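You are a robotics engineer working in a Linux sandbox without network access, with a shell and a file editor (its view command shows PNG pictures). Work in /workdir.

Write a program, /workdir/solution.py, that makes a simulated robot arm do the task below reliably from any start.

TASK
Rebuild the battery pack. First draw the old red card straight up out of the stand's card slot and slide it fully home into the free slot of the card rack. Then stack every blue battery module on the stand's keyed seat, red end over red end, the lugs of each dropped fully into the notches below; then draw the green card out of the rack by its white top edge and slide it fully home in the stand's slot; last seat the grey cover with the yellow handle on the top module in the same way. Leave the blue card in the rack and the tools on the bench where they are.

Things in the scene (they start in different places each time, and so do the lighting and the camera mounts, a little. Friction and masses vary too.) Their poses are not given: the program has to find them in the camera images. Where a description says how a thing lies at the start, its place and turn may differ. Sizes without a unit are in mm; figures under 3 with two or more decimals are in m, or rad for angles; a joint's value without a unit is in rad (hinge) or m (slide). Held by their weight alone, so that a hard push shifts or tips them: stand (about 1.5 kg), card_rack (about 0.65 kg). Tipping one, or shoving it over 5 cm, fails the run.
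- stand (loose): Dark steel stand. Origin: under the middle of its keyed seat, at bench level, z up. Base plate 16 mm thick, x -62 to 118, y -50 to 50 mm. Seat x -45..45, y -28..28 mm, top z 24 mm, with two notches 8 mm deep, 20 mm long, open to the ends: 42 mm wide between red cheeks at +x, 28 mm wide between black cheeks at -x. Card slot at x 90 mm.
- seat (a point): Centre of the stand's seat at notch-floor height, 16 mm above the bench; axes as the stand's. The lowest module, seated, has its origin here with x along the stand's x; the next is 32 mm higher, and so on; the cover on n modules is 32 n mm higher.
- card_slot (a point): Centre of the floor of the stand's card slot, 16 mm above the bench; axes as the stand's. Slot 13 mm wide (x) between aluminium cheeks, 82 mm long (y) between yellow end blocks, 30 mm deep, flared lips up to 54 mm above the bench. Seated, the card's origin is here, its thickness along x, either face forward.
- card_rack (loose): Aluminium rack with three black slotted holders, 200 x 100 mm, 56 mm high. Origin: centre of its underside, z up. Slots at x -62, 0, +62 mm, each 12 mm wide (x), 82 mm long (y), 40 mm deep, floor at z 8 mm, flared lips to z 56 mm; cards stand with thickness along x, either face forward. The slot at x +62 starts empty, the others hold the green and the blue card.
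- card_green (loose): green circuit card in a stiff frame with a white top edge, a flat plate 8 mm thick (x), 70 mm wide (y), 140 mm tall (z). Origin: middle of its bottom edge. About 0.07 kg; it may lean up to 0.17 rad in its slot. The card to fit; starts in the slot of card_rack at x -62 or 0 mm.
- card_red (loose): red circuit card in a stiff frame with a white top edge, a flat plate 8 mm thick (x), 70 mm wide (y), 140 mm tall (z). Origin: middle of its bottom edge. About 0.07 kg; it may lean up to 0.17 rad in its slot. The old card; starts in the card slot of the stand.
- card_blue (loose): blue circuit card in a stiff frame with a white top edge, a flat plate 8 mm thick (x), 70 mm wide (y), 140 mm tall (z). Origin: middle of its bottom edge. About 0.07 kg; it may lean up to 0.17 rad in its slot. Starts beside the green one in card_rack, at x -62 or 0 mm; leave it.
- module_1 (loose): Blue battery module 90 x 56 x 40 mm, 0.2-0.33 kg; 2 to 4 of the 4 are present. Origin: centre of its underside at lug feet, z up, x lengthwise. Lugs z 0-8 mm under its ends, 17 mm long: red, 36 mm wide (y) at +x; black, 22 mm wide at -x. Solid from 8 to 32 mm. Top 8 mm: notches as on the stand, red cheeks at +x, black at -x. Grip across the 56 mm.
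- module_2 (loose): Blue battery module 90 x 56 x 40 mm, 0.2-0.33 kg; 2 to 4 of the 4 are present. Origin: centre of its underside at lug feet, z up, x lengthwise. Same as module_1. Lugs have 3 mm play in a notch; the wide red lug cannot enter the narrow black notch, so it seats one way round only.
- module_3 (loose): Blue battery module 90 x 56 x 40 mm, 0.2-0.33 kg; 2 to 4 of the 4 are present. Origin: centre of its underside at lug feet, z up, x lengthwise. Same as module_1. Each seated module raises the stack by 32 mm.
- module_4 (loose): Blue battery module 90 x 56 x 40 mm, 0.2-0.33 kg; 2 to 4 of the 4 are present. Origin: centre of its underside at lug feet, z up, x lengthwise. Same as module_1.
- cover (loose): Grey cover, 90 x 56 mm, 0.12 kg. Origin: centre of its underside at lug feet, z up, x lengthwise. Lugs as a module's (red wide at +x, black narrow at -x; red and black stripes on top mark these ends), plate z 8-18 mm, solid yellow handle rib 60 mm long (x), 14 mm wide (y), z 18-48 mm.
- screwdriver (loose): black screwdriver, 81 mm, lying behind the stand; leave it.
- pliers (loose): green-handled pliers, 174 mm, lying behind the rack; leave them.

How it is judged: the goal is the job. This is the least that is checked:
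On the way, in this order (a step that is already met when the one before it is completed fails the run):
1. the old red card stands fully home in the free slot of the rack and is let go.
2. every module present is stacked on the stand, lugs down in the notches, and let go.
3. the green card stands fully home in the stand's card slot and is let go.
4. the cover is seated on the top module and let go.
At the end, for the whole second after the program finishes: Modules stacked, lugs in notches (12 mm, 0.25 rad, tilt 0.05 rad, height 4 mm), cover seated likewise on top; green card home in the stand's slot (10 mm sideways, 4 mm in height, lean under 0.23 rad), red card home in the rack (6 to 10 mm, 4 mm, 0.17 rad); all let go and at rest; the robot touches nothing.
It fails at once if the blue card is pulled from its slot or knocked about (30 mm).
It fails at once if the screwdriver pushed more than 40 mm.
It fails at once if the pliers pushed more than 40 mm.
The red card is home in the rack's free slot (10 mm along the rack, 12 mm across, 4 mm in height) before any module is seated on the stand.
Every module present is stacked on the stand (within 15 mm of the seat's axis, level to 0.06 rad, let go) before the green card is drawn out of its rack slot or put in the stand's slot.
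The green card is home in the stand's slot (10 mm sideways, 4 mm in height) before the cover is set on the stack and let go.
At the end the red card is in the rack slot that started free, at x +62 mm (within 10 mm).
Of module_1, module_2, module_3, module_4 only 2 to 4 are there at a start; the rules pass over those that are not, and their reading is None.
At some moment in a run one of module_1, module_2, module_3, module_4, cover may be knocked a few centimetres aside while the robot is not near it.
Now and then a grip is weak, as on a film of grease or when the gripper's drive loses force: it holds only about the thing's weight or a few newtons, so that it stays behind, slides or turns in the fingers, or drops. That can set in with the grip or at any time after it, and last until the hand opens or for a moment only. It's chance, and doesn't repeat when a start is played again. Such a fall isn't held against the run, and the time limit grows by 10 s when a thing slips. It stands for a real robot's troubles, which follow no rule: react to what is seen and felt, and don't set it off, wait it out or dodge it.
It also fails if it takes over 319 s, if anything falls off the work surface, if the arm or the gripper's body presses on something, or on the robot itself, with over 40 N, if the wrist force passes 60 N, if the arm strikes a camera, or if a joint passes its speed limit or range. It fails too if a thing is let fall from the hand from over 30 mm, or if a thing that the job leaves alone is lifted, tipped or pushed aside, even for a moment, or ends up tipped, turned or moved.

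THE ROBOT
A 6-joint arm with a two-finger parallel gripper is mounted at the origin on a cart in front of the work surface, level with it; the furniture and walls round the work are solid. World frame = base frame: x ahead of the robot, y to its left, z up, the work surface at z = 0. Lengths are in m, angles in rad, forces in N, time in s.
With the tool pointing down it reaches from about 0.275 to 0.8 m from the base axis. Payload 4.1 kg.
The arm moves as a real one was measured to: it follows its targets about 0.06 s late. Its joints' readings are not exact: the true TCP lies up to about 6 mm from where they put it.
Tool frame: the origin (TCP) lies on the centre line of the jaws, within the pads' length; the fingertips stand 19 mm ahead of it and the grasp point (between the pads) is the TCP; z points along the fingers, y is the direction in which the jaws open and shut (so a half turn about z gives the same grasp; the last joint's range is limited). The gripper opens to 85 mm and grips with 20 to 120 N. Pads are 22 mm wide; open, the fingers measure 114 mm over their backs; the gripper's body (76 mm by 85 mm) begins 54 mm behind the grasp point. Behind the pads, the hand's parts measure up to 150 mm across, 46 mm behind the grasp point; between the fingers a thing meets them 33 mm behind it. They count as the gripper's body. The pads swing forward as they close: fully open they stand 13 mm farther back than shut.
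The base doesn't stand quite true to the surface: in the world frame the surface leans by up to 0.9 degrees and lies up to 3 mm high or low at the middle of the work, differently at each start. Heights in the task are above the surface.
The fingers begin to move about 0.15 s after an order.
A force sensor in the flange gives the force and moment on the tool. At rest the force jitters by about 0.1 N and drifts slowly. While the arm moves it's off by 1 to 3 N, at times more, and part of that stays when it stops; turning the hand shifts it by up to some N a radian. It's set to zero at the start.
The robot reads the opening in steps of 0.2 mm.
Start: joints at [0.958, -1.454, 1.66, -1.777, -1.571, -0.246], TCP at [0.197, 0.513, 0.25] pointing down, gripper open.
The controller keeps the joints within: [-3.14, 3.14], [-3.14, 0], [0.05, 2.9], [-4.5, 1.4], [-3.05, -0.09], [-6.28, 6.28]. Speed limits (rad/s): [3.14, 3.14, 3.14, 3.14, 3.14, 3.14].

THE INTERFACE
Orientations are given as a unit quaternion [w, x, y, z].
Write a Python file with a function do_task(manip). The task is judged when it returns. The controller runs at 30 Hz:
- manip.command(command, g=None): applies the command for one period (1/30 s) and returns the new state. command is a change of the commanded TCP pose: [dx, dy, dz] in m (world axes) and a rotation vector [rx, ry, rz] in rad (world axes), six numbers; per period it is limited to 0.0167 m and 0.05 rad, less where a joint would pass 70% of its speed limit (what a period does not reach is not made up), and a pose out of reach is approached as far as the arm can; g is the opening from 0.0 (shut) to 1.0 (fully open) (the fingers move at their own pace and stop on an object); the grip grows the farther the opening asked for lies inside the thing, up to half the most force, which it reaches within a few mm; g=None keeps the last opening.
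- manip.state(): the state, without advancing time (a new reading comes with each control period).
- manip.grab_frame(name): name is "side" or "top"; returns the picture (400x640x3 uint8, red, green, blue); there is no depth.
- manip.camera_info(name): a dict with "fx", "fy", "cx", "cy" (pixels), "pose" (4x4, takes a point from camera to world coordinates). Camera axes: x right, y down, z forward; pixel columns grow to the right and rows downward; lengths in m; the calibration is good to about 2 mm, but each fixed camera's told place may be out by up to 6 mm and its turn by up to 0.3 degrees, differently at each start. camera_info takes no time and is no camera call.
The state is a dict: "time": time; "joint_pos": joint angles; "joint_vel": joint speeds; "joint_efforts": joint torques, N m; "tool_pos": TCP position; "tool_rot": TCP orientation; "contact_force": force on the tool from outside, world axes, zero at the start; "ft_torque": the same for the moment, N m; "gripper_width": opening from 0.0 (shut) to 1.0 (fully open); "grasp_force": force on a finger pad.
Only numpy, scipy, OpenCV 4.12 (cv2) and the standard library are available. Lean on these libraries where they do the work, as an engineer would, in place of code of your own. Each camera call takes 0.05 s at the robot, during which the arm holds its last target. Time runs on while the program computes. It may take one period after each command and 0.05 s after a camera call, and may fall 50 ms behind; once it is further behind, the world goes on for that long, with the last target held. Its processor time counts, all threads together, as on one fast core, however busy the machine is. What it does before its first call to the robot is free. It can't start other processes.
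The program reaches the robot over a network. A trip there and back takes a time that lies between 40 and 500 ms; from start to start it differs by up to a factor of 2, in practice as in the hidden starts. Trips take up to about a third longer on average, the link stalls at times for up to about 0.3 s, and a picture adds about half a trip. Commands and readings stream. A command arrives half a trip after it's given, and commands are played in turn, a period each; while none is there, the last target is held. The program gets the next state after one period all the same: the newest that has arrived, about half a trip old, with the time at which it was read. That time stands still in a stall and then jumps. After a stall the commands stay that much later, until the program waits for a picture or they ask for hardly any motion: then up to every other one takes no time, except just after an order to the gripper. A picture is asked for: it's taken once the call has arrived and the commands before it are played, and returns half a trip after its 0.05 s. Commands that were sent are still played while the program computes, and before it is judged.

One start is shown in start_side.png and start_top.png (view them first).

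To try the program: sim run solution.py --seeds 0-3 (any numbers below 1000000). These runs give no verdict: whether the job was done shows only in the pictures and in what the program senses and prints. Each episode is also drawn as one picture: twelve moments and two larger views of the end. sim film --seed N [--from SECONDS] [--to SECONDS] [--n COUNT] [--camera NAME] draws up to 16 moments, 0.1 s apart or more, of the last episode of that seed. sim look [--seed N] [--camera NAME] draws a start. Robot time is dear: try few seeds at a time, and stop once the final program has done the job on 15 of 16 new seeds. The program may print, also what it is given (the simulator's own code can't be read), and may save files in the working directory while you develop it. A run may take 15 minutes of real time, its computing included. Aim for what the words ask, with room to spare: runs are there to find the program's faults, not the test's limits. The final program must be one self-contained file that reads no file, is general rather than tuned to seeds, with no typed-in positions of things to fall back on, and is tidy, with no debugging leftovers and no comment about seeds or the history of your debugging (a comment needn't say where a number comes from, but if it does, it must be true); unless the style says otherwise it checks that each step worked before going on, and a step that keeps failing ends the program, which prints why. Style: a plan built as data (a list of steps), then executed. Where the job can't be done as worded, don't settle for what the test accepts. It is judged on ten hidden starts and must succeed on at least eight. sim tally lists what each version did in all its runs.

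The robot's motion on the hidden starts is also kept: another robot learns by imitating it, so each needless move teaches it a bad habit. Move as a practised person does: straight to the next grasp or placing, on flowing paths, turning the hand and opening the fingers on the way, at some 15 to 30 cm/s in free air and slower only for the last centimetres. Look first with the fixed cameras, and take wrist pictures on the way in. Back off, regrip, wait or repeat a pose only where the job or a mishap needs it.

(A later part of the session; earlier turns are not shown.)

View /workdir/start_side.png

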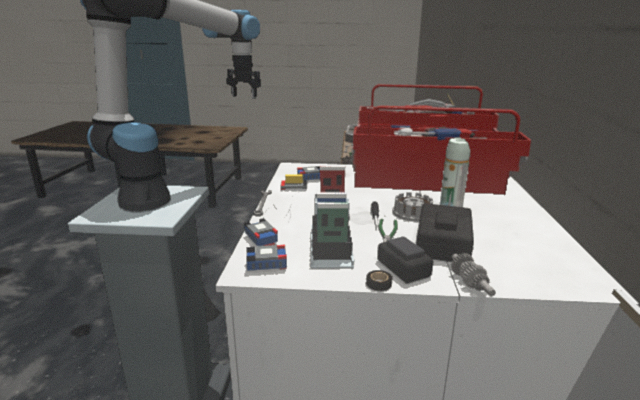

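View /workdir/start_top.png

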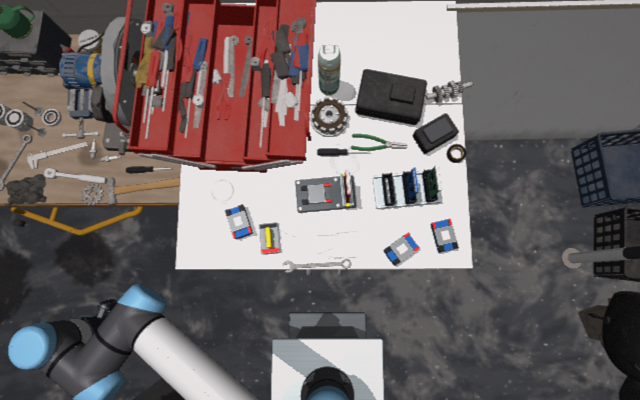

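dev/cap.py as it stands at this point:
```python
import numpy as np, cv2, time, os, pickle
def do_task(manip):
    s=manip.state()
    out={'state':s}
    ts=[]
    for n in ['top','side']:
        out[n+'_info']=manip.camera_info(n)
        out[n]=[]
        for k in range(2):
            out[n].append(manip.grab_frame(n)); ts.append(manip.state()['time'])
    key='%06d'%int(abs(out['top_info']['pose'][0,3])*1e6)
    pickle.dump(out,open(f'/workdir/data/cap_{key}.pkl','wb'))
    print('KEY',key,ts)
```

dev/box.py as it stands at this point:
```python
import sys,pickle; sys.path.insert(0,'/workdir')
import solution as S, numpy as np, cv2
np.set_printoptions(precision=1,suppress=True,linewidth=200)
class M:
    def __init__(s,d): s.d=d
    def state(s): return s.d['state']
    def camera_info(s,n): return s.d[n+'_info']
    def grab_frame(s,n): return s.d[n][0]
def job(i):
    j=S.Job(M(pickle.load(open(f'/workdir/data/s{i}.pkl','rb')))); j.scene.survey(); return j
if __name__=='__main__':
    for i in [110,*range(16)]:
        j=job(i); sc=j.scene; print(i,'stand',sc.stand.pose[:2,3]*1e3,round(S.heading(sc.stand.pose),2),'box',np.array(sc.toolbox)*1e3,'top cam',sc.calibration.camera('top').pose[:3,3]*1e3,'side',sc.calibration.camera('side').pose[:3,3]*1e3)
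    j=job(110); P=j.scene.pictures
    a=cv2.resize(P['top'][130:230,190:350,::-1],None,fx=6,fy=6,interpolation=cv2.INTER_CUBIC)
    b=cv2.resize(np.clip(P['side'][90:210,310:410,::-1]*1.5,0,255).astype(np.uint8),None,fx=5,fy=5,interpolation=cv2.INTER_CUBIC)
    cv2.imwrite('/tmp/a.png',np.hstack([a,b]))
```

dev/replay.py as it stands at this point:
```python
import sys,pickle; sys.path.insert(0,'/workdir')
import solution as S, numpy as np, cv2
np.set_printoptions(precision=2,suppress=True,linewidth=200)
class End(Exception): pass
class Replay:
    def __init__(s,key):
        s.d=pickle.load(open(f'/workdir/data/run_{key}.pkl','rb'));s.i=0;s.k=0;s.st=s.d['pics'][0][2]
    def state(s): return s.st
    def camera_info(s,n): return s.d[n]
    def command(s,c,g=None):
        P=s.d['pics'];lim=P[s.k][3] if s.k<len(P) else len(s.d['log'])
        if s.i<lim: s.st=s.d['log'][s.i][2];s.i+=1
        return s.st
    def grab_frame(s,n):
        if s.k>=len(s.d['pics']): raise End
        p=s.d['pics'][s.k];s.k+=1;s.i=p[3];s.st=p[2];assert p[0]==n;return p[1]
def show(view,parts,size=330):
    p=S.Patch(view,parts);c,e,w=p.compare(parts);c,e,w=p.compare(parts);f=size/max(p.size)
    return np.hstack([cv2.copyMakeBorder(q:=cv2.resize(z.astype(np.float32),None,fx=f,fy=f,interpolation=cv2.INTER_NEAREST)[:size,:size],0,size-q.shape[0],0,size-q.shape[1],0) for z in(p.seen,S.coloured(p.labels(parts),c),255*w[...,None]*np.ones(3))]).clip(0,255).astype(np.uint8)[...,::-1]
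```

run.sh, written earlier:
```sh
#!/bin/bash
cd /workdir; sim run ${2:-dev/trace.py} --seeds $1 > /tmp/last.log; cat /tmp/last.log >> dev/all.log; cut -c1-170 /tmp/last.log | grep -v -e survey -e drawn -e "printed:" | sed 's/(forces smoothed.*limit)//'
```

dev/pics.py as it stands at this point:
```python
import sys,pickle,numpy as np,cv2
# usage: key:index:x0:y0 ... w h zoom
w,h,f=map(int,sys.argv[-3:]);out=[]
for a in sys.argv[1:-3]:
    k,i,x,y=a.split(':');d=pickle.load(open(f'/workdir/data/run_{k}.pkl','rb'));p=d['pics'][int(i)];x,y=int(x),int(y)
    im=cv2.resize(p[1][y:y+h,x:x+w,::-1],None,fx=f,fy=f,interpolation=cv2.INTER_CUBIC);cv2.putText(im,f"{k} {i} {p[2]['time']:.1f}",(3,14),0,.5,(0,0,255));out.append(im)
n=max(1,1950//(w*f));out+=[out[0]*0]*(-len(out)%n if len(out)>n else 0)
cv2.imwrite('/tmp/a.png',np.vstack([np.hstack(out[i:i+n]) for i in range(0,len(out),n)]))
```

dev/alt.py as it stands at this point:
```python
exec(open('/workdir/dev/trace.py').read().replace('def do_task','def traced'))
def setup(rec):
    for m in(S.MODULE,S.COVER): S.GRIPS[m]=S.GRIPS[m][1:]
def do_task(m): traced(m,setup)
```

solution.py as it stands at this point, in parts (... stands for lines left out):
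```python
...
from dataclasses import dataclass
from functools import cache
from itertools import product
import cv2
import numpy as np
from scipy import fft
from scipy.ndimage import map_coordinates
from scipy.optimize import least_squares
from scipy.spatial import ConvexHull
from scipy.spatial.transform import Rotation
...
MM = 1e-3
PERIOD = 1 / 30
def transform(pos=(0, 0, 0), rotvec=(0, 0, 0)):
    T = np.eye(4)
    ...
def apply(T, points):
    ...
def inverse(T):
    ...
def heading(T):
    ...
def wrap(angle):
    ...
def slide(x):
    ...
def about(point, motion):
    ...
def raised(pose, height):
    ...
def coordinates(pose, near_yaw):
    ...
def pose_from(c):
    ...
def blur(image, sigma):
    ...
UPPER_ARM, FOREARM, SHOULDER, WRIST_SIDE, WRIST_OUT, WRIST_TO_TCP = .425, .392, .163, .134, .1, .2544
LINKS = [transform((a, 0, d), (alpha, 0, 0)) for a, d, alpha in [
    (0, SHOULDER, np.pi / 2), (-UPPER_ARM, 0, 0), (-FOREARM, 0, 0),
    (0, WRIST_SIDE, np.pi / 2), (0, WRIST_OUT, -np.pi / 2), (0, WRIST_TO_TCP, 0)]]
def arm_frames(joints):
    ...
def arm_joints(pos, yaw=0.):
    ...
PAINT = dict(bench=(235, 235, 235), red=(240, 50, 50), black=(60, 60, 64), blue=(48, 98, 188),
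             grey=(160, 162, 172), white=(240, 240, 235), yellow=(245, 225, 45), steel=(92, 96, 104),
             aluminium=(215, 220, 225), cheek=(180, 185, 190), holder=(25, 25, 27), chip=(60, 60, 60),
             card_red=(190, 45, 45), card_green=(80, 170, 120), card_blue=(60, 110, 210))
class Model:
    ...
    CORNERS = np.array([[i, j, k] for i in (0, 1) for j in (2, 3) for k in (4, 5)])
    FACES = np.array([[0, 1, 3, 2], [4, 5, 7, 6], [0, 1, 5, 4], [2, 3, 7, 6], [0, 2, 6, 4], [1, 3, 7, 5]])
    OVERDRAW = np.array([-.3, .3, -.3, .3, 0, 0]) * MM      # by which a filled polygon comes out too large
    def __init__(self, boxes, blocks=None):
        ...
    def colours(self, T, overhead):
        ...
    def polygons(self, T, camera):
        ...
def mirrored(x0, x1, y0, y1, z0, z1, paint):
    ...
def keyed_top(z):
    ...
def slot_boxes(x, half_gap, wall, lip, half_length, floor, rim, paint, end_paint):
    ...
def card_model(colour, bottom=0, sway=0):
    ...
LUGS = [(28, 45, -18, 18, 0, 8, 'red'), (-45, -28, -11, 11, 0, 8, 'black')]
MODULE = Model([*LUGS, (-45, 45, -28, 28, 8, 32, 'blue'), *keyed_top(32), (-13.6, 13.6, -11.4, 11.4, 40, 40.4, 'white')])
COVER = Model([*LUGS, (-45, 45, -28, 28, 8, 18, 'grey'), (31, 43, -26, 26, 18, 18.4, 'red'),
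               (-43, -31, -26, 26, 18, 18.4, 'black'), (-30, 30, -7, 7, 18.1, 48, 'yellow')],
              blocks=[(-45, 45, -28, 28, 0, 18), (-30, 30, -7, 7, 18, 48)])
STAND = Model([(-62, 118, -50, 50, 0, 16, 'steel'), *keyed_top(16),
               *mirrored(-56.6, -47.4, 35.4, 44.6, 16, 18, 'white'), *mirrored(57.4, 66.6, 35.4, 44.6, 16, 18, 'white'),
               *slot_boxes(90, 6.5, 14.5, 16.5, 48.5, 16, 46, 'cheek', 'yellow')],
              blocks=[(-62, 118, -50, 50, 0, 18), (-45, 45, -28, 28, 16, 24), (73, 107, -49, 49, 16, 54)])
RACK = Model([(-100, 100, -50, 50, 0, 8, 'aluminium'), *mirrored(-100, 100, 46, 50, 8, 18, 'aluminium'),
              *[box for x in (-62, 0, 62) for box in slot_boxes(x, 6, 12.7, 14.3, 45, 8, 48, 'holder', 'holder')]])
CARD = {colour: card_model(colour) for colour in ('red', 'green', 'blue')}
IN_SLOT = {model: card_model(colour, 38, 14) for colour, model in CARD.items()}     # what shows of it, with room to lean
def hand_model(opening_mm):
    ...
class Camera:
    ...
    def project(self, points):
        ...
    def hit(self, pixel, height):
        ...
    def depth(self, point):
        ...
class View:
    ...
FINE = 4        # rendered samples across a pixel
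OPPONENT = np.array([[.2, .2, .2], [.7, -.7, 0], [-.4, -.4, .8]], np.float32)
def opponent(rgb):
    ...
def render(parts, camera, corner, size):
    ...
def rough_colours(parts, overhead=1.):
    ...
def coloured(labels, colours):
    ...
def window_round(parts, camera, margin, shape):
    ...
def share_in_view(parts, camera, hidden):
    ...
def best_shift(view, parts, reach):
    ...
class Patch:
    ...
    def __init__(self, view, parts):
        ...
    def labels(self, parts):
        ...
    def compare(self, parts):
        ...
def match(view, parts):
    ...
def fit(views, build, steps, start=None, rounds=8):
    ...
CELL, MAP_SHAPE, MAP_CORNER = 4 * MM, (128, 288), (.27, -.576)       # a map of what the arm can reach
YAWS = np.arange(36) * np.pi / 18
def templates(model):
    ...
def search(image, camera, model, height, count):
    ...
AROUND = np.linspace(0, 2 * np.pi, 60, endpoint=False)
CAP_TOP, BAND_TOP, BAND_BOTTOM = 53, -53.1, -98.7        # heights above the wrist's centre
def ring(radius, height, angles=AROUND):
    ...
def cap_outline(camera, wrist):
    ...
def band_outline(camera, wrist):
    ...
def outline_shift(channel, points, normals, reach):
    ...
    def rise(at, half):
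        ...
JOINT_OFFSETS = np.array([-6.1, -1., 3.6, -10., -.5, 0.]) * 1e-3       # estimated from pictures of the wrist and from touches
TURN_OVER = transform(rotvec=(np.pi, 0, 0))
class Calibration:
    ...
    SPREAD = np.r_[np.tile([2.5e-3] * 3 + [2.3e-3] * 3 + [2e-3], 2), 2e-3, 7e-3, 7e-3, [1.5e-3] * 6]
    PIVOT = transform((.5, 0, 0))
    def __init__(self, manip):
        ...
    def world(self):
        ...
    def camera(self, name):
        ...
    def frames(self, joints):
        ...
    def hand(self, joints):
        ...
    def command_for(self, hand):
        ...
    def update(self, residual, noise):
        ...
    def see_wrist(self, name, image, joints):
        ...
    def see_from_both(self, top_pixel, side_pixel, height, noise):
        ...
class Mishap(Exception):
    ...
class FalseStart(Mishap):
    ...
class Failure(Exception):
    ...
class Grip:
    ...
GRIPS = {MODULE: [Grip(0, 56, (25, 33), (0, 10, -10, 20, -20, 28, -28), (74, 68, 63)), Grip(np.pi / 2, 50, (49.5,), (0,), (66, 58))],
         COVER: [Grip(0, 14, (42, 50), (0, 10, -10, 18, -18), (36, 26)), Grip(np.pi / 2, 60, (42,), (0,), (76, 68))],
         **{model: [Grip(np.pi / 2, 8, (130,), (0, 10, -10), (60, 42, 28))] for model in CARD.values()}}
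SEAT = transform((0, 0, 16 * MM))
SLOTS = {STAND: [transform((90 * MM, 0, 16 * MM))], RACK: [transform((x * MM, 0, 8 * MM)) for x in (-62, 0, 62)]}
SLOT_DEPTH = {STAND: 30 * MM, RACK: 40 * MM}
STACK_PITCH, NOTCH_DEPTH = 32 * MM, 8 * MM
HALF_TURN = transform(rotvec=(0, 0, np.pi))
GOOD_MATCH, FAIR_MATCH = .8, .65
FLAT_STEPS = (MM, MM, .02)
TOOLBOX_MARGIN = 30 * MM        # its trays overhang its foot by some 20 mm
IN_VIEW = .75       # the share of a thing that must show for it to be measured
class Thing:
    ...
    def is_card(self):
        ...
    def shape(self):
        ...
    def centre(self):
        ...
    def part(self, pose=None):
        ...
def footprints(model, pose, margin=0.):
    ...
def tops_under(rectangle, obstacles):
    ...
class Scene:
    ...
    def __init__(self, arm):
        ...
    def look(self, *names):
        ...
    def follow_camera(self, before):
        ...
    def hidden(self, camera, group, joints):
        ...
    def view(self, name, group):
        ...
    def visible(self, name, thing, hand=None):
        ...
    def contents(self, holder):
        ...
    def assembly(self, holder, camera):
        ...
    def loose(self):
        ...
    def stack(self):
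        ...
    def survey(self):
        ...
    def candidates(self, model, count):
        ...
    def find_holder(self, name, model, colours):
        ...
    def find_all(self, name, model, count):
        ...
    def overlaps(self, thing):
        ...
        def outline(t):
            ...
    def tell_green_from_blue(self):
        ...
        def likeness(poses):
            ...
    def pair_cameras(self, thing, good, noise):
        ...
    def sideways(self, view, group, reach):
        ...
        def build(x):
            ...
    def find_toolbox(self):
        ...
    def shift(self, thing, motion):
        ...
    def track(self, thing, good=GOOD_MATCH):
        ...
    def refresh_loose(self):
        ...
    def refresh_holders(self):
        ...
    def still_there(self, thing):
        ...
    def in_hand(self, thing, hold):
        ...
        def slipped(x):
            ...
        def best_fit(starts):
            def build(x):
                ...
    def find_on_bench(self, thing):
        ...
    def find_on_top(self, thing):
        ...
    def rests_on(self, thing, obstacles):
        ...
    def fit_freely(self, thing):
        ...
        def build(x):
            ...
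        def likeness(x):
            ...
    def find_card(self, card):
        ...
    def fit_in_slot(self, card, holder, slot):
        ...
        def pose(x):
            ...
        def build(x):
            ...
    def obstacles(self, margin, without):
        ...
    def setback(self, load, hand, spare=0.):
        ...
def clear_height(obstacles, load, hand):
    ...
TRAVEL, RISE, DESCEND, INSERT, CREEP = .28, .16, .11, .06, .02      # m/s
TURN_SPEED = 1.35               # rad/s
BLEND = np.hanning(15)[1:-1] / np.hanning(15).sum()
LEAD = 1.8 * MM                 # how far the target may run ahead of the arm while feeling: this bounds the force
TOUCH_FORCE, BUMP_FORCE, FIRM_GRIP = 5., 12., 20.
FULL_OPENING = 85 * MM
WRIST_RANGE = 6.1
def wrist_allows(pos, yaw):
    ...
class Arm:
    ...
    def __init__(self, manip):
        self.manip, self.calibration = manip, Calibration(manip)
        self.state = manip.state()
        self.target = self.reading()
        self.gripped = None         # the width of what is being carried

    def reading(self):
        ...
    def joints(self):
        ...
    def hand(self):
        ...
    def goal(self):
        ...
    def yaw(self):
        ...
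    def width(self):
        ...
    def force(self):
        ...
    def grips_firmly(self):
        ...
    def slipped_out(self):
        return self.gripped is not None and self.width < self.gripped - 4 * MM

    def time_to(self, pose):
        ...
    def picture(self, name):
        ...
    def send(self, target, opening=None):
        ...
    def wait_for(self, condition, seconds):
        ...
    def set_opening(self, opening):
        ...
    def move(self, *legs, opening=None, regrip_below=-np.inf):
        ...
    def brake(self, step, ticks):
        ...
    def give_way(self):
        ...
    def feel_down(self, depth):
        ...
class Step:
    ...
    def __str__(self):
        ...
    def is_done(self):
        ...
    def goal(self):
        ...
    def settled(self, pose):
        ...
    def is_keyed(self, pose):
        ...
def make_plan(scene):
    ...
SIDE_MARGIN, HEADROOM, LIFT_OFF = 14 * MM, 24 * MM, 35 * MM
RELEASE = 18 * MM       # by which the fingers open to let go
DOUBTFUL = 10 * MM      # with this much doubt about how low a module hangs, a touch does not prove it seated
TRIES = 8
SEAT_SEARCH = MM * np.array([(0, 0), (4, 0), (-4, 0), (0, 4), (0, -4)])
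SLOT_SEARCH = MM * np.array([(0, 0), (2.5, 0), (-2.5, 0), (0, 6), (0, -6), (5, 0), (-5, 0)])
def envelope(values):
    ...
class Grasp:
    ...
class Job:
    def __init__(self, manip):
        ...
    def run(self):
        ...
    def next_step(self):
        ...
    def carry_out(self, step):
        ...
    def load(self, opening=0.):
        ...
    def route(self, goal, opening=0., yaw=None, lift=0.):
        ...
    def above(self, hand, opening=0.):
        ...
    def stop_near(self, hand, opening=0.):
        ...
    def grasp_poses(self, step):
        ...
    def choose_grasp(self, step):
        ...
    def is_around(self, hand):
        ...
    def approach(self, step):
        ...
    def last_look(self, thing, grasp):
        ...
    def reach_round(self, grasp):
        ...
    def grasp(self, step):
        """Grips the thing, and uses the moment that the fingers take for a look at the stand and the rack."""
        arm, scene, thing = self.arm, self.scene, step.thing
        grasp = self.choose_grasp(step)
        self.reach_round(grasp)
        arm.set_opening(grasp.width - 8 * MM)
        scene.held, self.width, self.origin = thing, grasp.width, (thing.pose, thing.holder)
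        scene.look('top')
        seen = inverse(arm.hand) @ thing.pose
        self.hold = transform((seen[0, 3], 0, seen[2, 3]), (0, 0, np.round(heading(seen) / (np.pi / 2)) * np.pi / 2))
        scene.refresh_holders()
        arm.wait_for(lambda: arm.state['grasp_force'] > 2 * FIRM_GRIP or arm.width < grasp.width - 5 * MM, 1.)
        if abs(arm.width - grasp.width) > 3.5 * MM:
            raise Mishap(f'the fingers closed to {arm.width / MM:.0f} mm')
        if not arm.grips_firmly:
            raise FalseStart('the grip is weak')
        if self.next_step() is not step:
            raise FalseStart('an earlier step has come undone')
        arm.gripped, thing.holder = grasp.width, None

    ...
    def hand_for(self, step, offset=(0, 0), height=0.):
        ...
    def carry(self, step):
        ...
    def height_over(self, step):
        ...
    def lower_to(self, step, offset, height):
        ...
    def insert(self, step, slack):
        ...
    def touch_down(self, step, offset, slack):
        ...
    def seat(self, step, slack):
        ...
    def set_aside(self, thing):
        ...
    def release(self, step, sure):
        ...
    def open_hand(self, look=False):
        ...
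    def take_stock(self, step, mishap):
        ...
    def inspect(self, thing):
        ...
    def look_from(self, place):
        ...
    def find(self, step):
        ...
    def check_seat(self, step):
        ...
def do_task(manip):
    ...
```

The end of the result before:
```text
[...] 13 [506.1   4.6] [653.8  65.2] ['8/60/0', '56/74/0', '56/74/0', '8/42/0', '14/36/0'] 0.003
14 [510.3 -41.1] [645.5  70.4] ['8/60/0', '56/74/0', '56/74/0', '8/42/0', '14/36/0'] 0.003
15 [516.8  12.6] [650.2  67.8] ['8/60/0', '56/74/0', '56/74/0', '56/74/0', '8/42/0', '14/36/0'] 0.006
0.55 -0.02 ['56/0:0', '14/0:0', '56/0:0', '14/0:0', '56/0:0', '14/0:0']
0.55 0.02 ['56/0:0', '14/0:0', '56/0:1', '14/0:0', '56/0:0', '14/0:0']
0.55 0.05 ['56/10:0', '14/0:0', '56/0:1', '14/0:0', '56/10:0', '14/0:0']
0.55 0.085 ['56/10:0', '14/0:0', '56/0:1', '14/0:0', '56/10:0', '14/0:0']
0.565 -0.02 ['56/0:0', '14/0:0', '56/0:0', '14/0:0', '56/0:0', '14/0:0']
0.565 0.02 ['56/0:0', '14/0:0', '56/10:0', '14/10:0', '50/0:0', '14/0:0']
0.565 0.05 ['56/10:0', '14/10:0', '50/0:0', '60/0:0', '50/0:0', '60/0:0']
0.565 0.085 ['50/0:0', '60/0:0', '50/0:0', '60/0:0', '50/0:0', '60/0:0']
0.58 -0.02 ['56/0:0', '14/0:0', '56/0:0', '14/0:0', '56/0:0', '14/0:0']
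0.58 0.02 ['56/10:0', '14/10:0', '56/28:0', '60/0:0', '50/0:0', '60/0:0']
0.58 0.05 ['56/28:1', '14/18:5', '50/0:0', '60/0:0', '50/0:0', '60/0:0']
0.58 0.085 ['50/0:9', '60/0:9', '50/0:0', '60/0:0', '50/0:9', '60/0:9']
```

```bash
cd /workdir && dev/run.sh 110; for s in $(seq 200 223); do sim look --seed $s --camera top | awk '{print $2}' | xargs -I{} cp {} /tmp/look_$s.png; done; python - <<'EOF'
import cv2,numpy as np
o=[]
for s in range(200,224):
    im=cv2.imread(f'/tmp/look_{s}.png')[125:295,160:490].copy(); cv2.putText(im,str(s),(3,165),0,.6,(0,0,255),2); o.append(im)
cv2.imwrite('/tmp/a.png',np.vstack([np.hstack(o[i:i+4]) for i in range(0,24,4)]))
EOF
```

View /tmp/a.png

```text
seed 110: ran (56.04 s, 0.84 s of it while the program computed)
  peaks : {'wrist_N': 16.68, 'joint_speed': 0.57}
      5.0 grasp red card w 7.0 hold [   0.1    0.  -129.9] turn -3.1
      6.3    in hand [ 0.6 -6.7 -0.7] 0.95
      9.0 release red card True at [-0.2 -0.3 -0.2  0. ] peakF 15.5
     13.1 grasp module 2 w 47.7 hold [ -0.3   0.  -49.3] turn -1.3
     14.9    in hand [-2.2] 0.93
     16.7 release module 2 True at [-0.   0.2  2.9  0.1] peakF 15.0
     20.2 grasp module 3 w 47.9 hold [ -0.7   0.  -49.7] turn 1.24
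     21.9    in hand [-0.1] 0.89
     23.4 release module 3 True at [0.1 0.2 0.7 0. ] peakF 14.7
     25.6    side check module 1 True [0.4 0.2] 0.94
            seen module 3 True vs put [ 0.4 -0.3 -8.1] vs stand [ 0.4 -0.1 -8.1]
     26.8 grasp module 1 w 47.7 hold [ -0.1   0.  -49.5] turn 0.16
     29.1    in hand [-1.2] 0.95
     30.5 release module 1 True at [0.  0.  2.1 0. ] peakF 10.8
            seen module 1 True vs put [  0.4  -0.2 -11.2] vs stand [  0.7  -0.2 -15.2]
     33.9 grasp module 4 w 47.9 hold [  0.1   0.  -49.5] turn 0.12
     36.1    in hand [0.2] 0.95
     37.5 release module 4 True at [0.  0.  0.7 0. ] peakF 14.0
            seen module 4 True vs put [ 0.7 -0.1 -3.6] vs stand [  1.   -0.2 -11.2]
     41.1 grasp green card w 7.0 hold [  -0.1    0.  -130.1] turn 3.12
     43.2    in hand [0.6 3.5 0.3] 0.9
     45.6 release green card True at [0.1 0.4 0.1 0.1] peakF 15.9
     49.6 grasp cover w 58.4 hold [  0.2   0.  -42. ] turn -1.27
     51.5    in hand [-0.3] 0.91
     52.9 release cover True at [-0.1  0.2  1.8  0.1] peakF 13.1
            seen cover True vs put [ 0.6 -0.3  4.6] vs stand [ 0.9 -0.3 -1.5]
    The pack is rebuilt.
    KEY 303095
1 run
```

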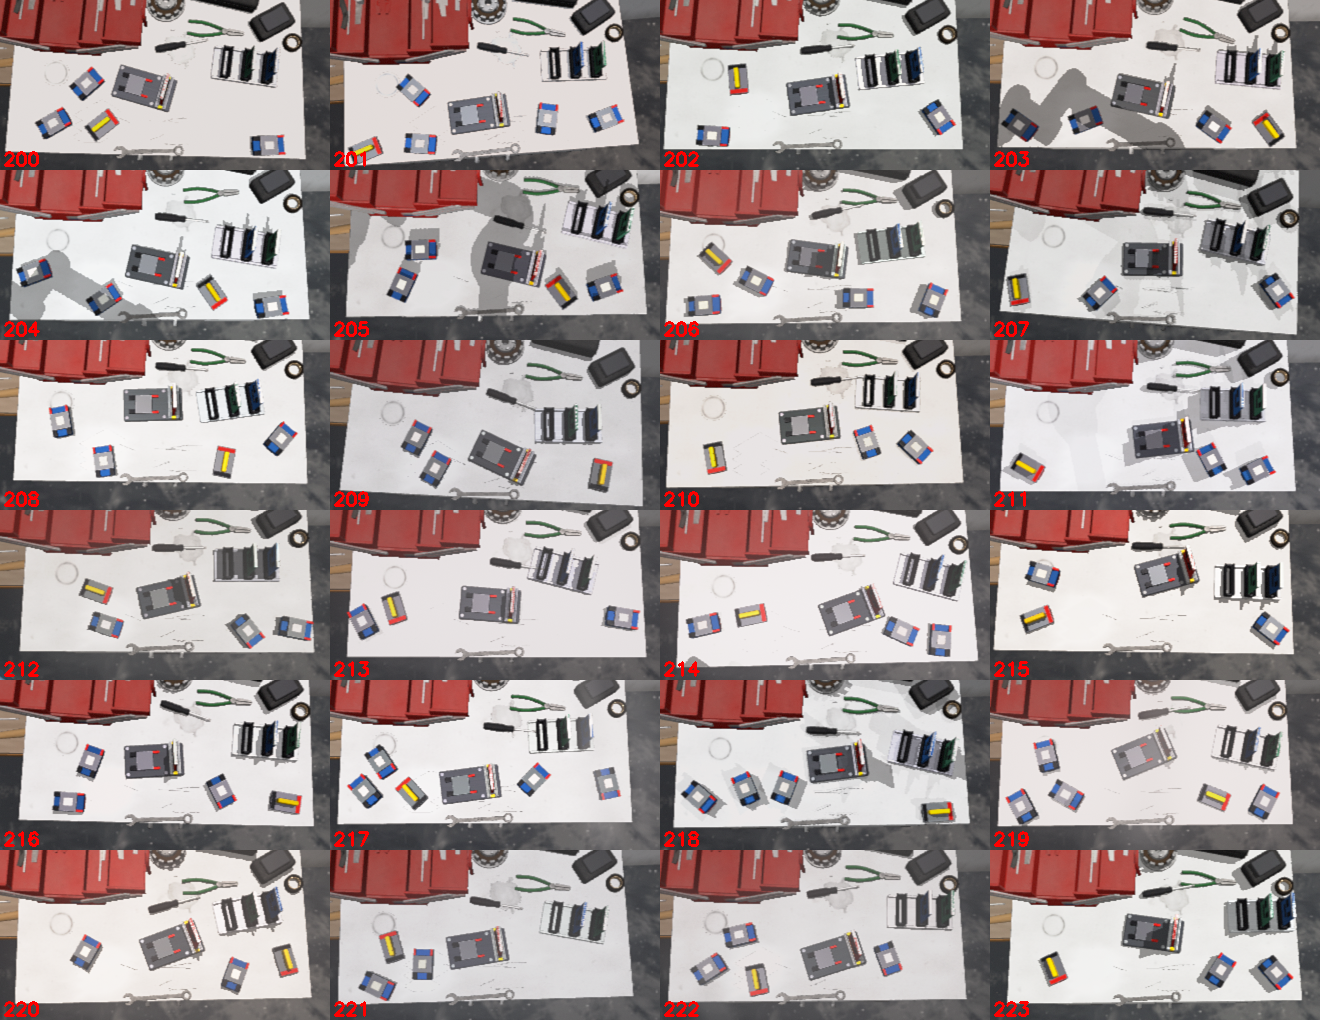

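```bash
cd /workdir && python - <<'EOF'
s=open('solution.py').read()
def rep(a,b):
    global s
    assert s.count(a)==1,a
    s=s.replace(a,b)
rep("return self.gripped is not None and self.width < self.gripped - 4 * MM","return self.gripped is not None and self.width < self.gripped - 3 * MM and not self.grips_firmly")
rep("if abs(arm.width - grasp.width) > 3.5 * MM:","if abs(arm.width - grasp.width) > 4.5 * MM:")
rep("arm.gripped, thing.holder = grasp.width, None","arm.gripped, thing.holder = arm.width, None")
rep("# the width of what is being carried","# the opening at which the load was gripped")
open('solution.py','w').write(s)
EOF
sim run dev/cap.py --seeds 216-239 > /tmp/cap.log; python - <<'EOF'
import re,os
t=open('/tmp/cap.log').read()
for s,k in re.findall(r'seed (\d+): ran.*?KEY (\d+)',t,re.S): os.rename(f'/workdir/data/cap_{k}.pkl',f'/workdir/data/s{s}.pkl')
EOF
export OMP_NUM_THREADS=1; cat > /tmp/sv.py <<'EOF'
import sys,time; sys.path.insert(0,'/workdir/dev')
from box import *
o=[]
for i in range(216,240):
    try: j=job(i)
    except S.Failure as e: print(i,'FAIL',e); continue
    sc=j.scene; cam=sc.calibration.camera('top')
    q=[S.match(sc.view('top',g:=sc.assembly(t,cam)),[x.part() for x in g]) for t in [sc.stand,sc.rack,*sc.loose()]]
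    v=sc.view('side',[sc.rack,sc.green,sc.blue]); P=[sc.green.pose,sc.blue.pose]
    gb=[S.match(v,sorted([c.part(p) for c,p in zip([sc.green,sc.blue],ps)],key=lambda p:-v.camera.depth(p[1][:3,3]))) for ps in(P,P[::-1])]
    print(i,len(sc.modules),np.round(np.array(q)*100).astype(int),'green/blue',np.round(np.array(gb)*100),round(S.heading(sc.stand.pose),2),round(S.heading(sc.rack.pose),2),sc.stand.pose[:2,3]*1e3,sc.toolbox*1e3,sc.wrist_seen)
    im=sc.pictures['top'][...,::-1].copy()
    for t in sc.loose(): cv2.circle(im,tuple(np.rint(cam.project(S.apply(t.pose,(.06,0,.03)))).astype(int).tolist()),3,(0,160,0),-1)
    cv2.circle(im,tuple(np.rint(cam.project(S.apply(sc.green.pose,(0,.05*np.sign(sc.green.pose[0,1])*-1.6,.14)))).astype(int).tolist()),4,(0,200,0),-1)
    im=im[125:295,160:490].copy(); cv2.putText(im,str(i),(3,165),0,.6,(0,0,255),2); o.append(im)
o+=[o[0]*0]*(-len(o)%5)
cv2.imwrite('/tmp/a.png',np.vstack([np.hstack(o[i:i+5]) for i in range(0,len(o),5)]))
EOF
python /tmp/sv.py
```

View /tmp/a.png

```text
216 3 [94 89 97 98 97 97] green/blue [50. 45.] -1.5 -1.65 [535.3  77.3] [653.6  68.3] {'side', 'top'}
217 4 [90 92 98 95 98 98 98] green/blue [93. 72.] -1.45 1.61 [462.6  87.3] [653.9  68.2] {'side', 'top'}
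218 3 [95 86 98 98 98 97] green/blue [90. 47.] -1.46 1.33 [534.3 -14.6] [654.1  62.9] {'side', 'top'}
219 4 [94 94 98 98 98 98 98] green/blue [91. 55.] -1.18 1.36 [554.6  45.6] [652.9  64.9] {'side', 'top'}
220 2 [91 91 96 97 96] green/blue [90. 70.] -1.24 1.74 [507.9   8.8] [654.   59.8] {'side', 'top'}
221 2 [95 94 97 98 97] green/blue [90. 46.] -1.44 1.37 [502.6  62.4] [655.6  60.3] {'side', 'top'}
222 3 [95 94 98 98 98 97] green/blue [93. 66.] -1.27 1.53 [473.7 -11.1] [654.   66.7] {'side'}
223 2 [84 91 97 97 96] green/blue [93. 59.] -1.72 1.58 [563.4  38.9] [653.2  69.6] {'side', 'top'}
224 2 [92 92 97 97 97] green/blue [88. 65.] -1.88 1.72 [539.3  37.8] [650.6  66.9] {'side'}
225 3 [95 96 98 97 98 98] green/blue [92. 67.] -1.78 1.62 [479.2 -13.7] [654.8  64.8] {'side', 'top'}
226 3 [93 88 98 96 98 98] green/blue [86. 53.] -1.31 1.29 [474.7  80.6] [653.2  61.9] {'side', 'top'}
227 4 [94 96 98 98 97 97 98] green/blue [91. 56.] -1.67 1.73 [504.9  59.1] [653.   63.3] {'side'}
228 4 [96 93 98 98 99 99 97] green/blue [91. 63.] -1.74 1.73 [550.9  26.4] [653.9  64.4] {'side', 'top'}
229 2 [73 94 96 96 96] green/blue [89. 49.] -1.73 1.44 [503.7  66.2] [644.7  64.3] {'side', 'top'}
230 4 [91 91 98 97 97 98 97] green/blue [88. 58.] -1.18 1.7 [494.7  58.9] [651.8  64. ] {'side'}
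231 2 [88 82 97 96 97] green/blue [93. 45.] -1.64 1.33 [475.9  78.6] [653.6  65.7] {'side', 'top'}
232 3 [92 94 98 98 98 98] green/blue [92. 55.] -1.76 1.44 [518.   81.2] [652.8  65.3] {'side', 'top'}
233 3 [87 89 97 97 97 98] green/blue [90. 55.] -1.62 1.45 [517.5  63.3] [646.8  67.5] {'side', 'top'}
234 3 [91 89 96 91 90 95] green/blue [91. 43.] -1.74 1.34 [549.3 -39. ] [648.2  61.2] {'side'}
235 4 [87 97 97 99 99 98 98] green/blue [90. 47.] -1.89 1.44 [509.2  39.3] [653.7  71.7] {'side'}
236 2 [90 93 98 98 97] green/blue [87. 70.] -1.39 1.55 [570.3 -20.1] [656.5  67.1] {'side', 'top'}
237 3 [95 93 98 97 97 98] green/blue [90. 62.] -1.34 1.39 [516.2 -29. ] [651.9  68.5] {'side'}
238 2 [94 95 98 98 98] green/blue [93. 58.] -1.49 1.44 [507.2  75.7] [652.5  69.7] {'side'}
239 4 [86 94 99 99 98 98 98] green/blue [92. 54.] -1.65 1.3 [479.5  -9.8] [660.9  61.6] {'side'}
```

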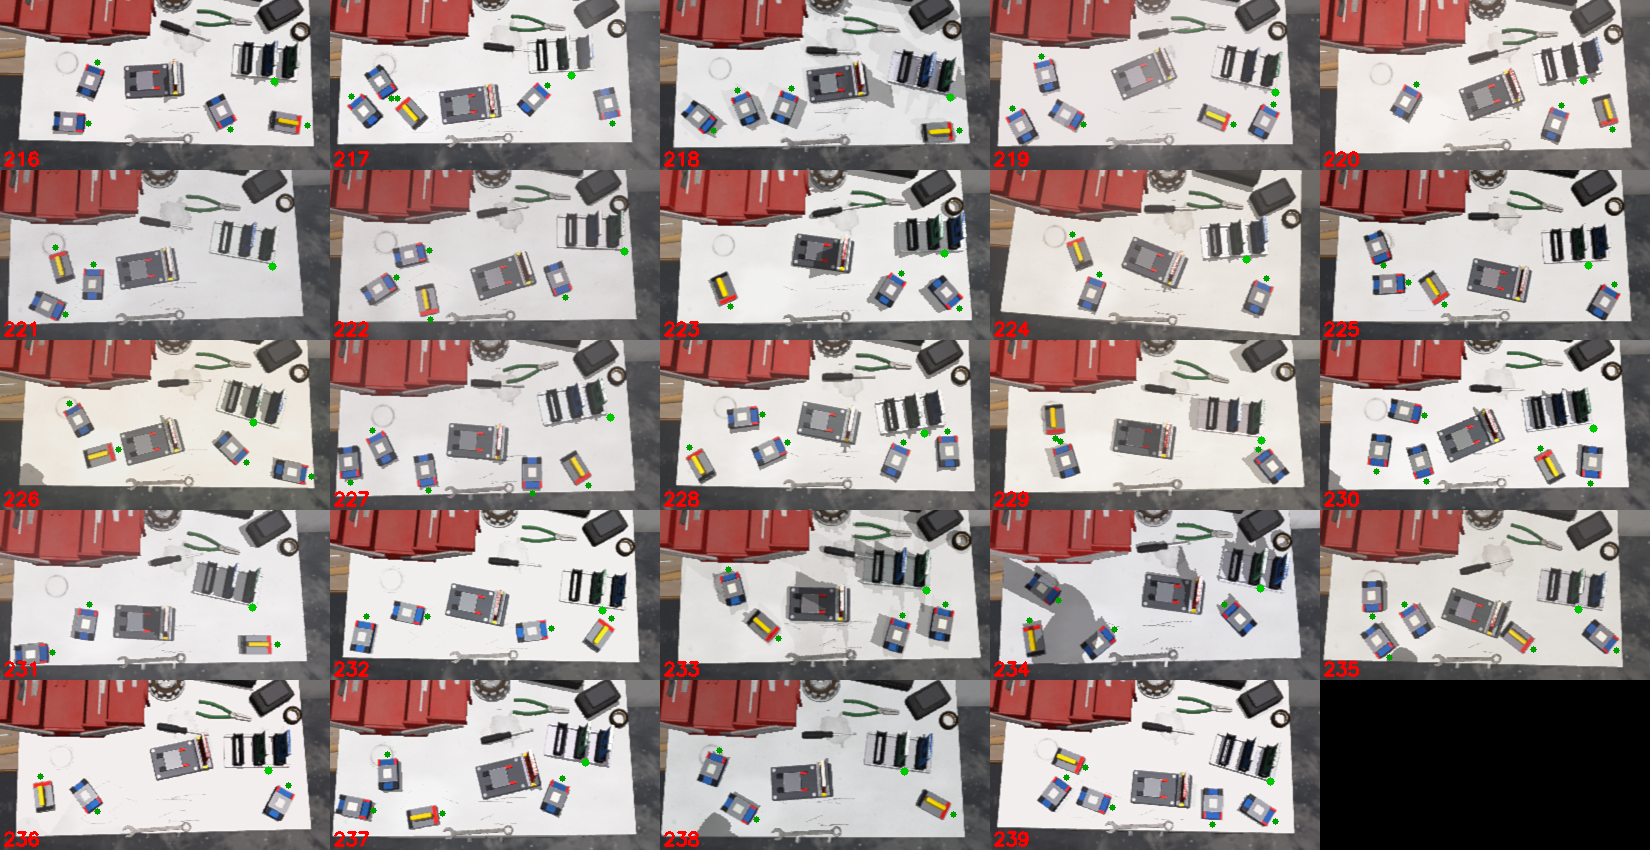

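```bash
cd /workdir && export OMP_NUM_THREADS=1; cat > /tmp/sv2.py <<'EOF'
import sys,time; sys.path.insert(0,'/workdir/dev')
from box import *
from replay import show
o=[]
for i,n in[(216,'rack'),(229,'stand'),(223,'stand'),(231,'rack')]:
    j=job(i); sc=j.scene; cam=sc.calibration.camera('top'); t=getattr(sc,n); g=sc.assembly(t,cam)
    o.append(show(sc.view('top',g),[x.part() for x in g],380))
    for k in range(3): p=t.pose.copy(); sc.track(t,.5); print(i,(t.pose-p)[:2,3]*1e3,S.heading(t.pose)-S.heading(p),S.match(sc.view('top',g),[x.part() for x in g]))
cv2.imwrite('/tmp/a.png',np.vstack([x[:270] for x in o]))
EOF
python /tmp/sv2.py
```

View /tmp/a.png

```text
216 [-0.06 -0.02] 1.4148644105205221e-05 0.8914811611175537
216 [-0.03 -0.02] 0.00011248286084231118 0.8915099501609802
216 [-0.   -0.03] -1.018197243629615e-05 0.8913500905036926
229 [-0.05  0.03] -0.00025313876778598754 0.7302549481391907
229 [-0.05 -0.  ] 6.088648113422579e-05 0.7291725277900696
229 [-0.03  0.01] -6.45179687563946e-05 0.7285267114639282
223 [-0.04  0.14] 0.002313783995610885 0.8444532752037048
223 [0.01 0.03] 6.162103404871999e-06 0.8438483476638794
223 [-0.02  0.02] 0.0004317614348263721 0.844241201877594
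231 [-0.21 -0.14] -0.0003421216613928024 0.8208039402961731
231 [-0.08 -0.07] -0.000828696570334797 0.8202012181282043
231 [-0.12 -0.  ] -0.0002023253906289213 0.8189234733581543
```

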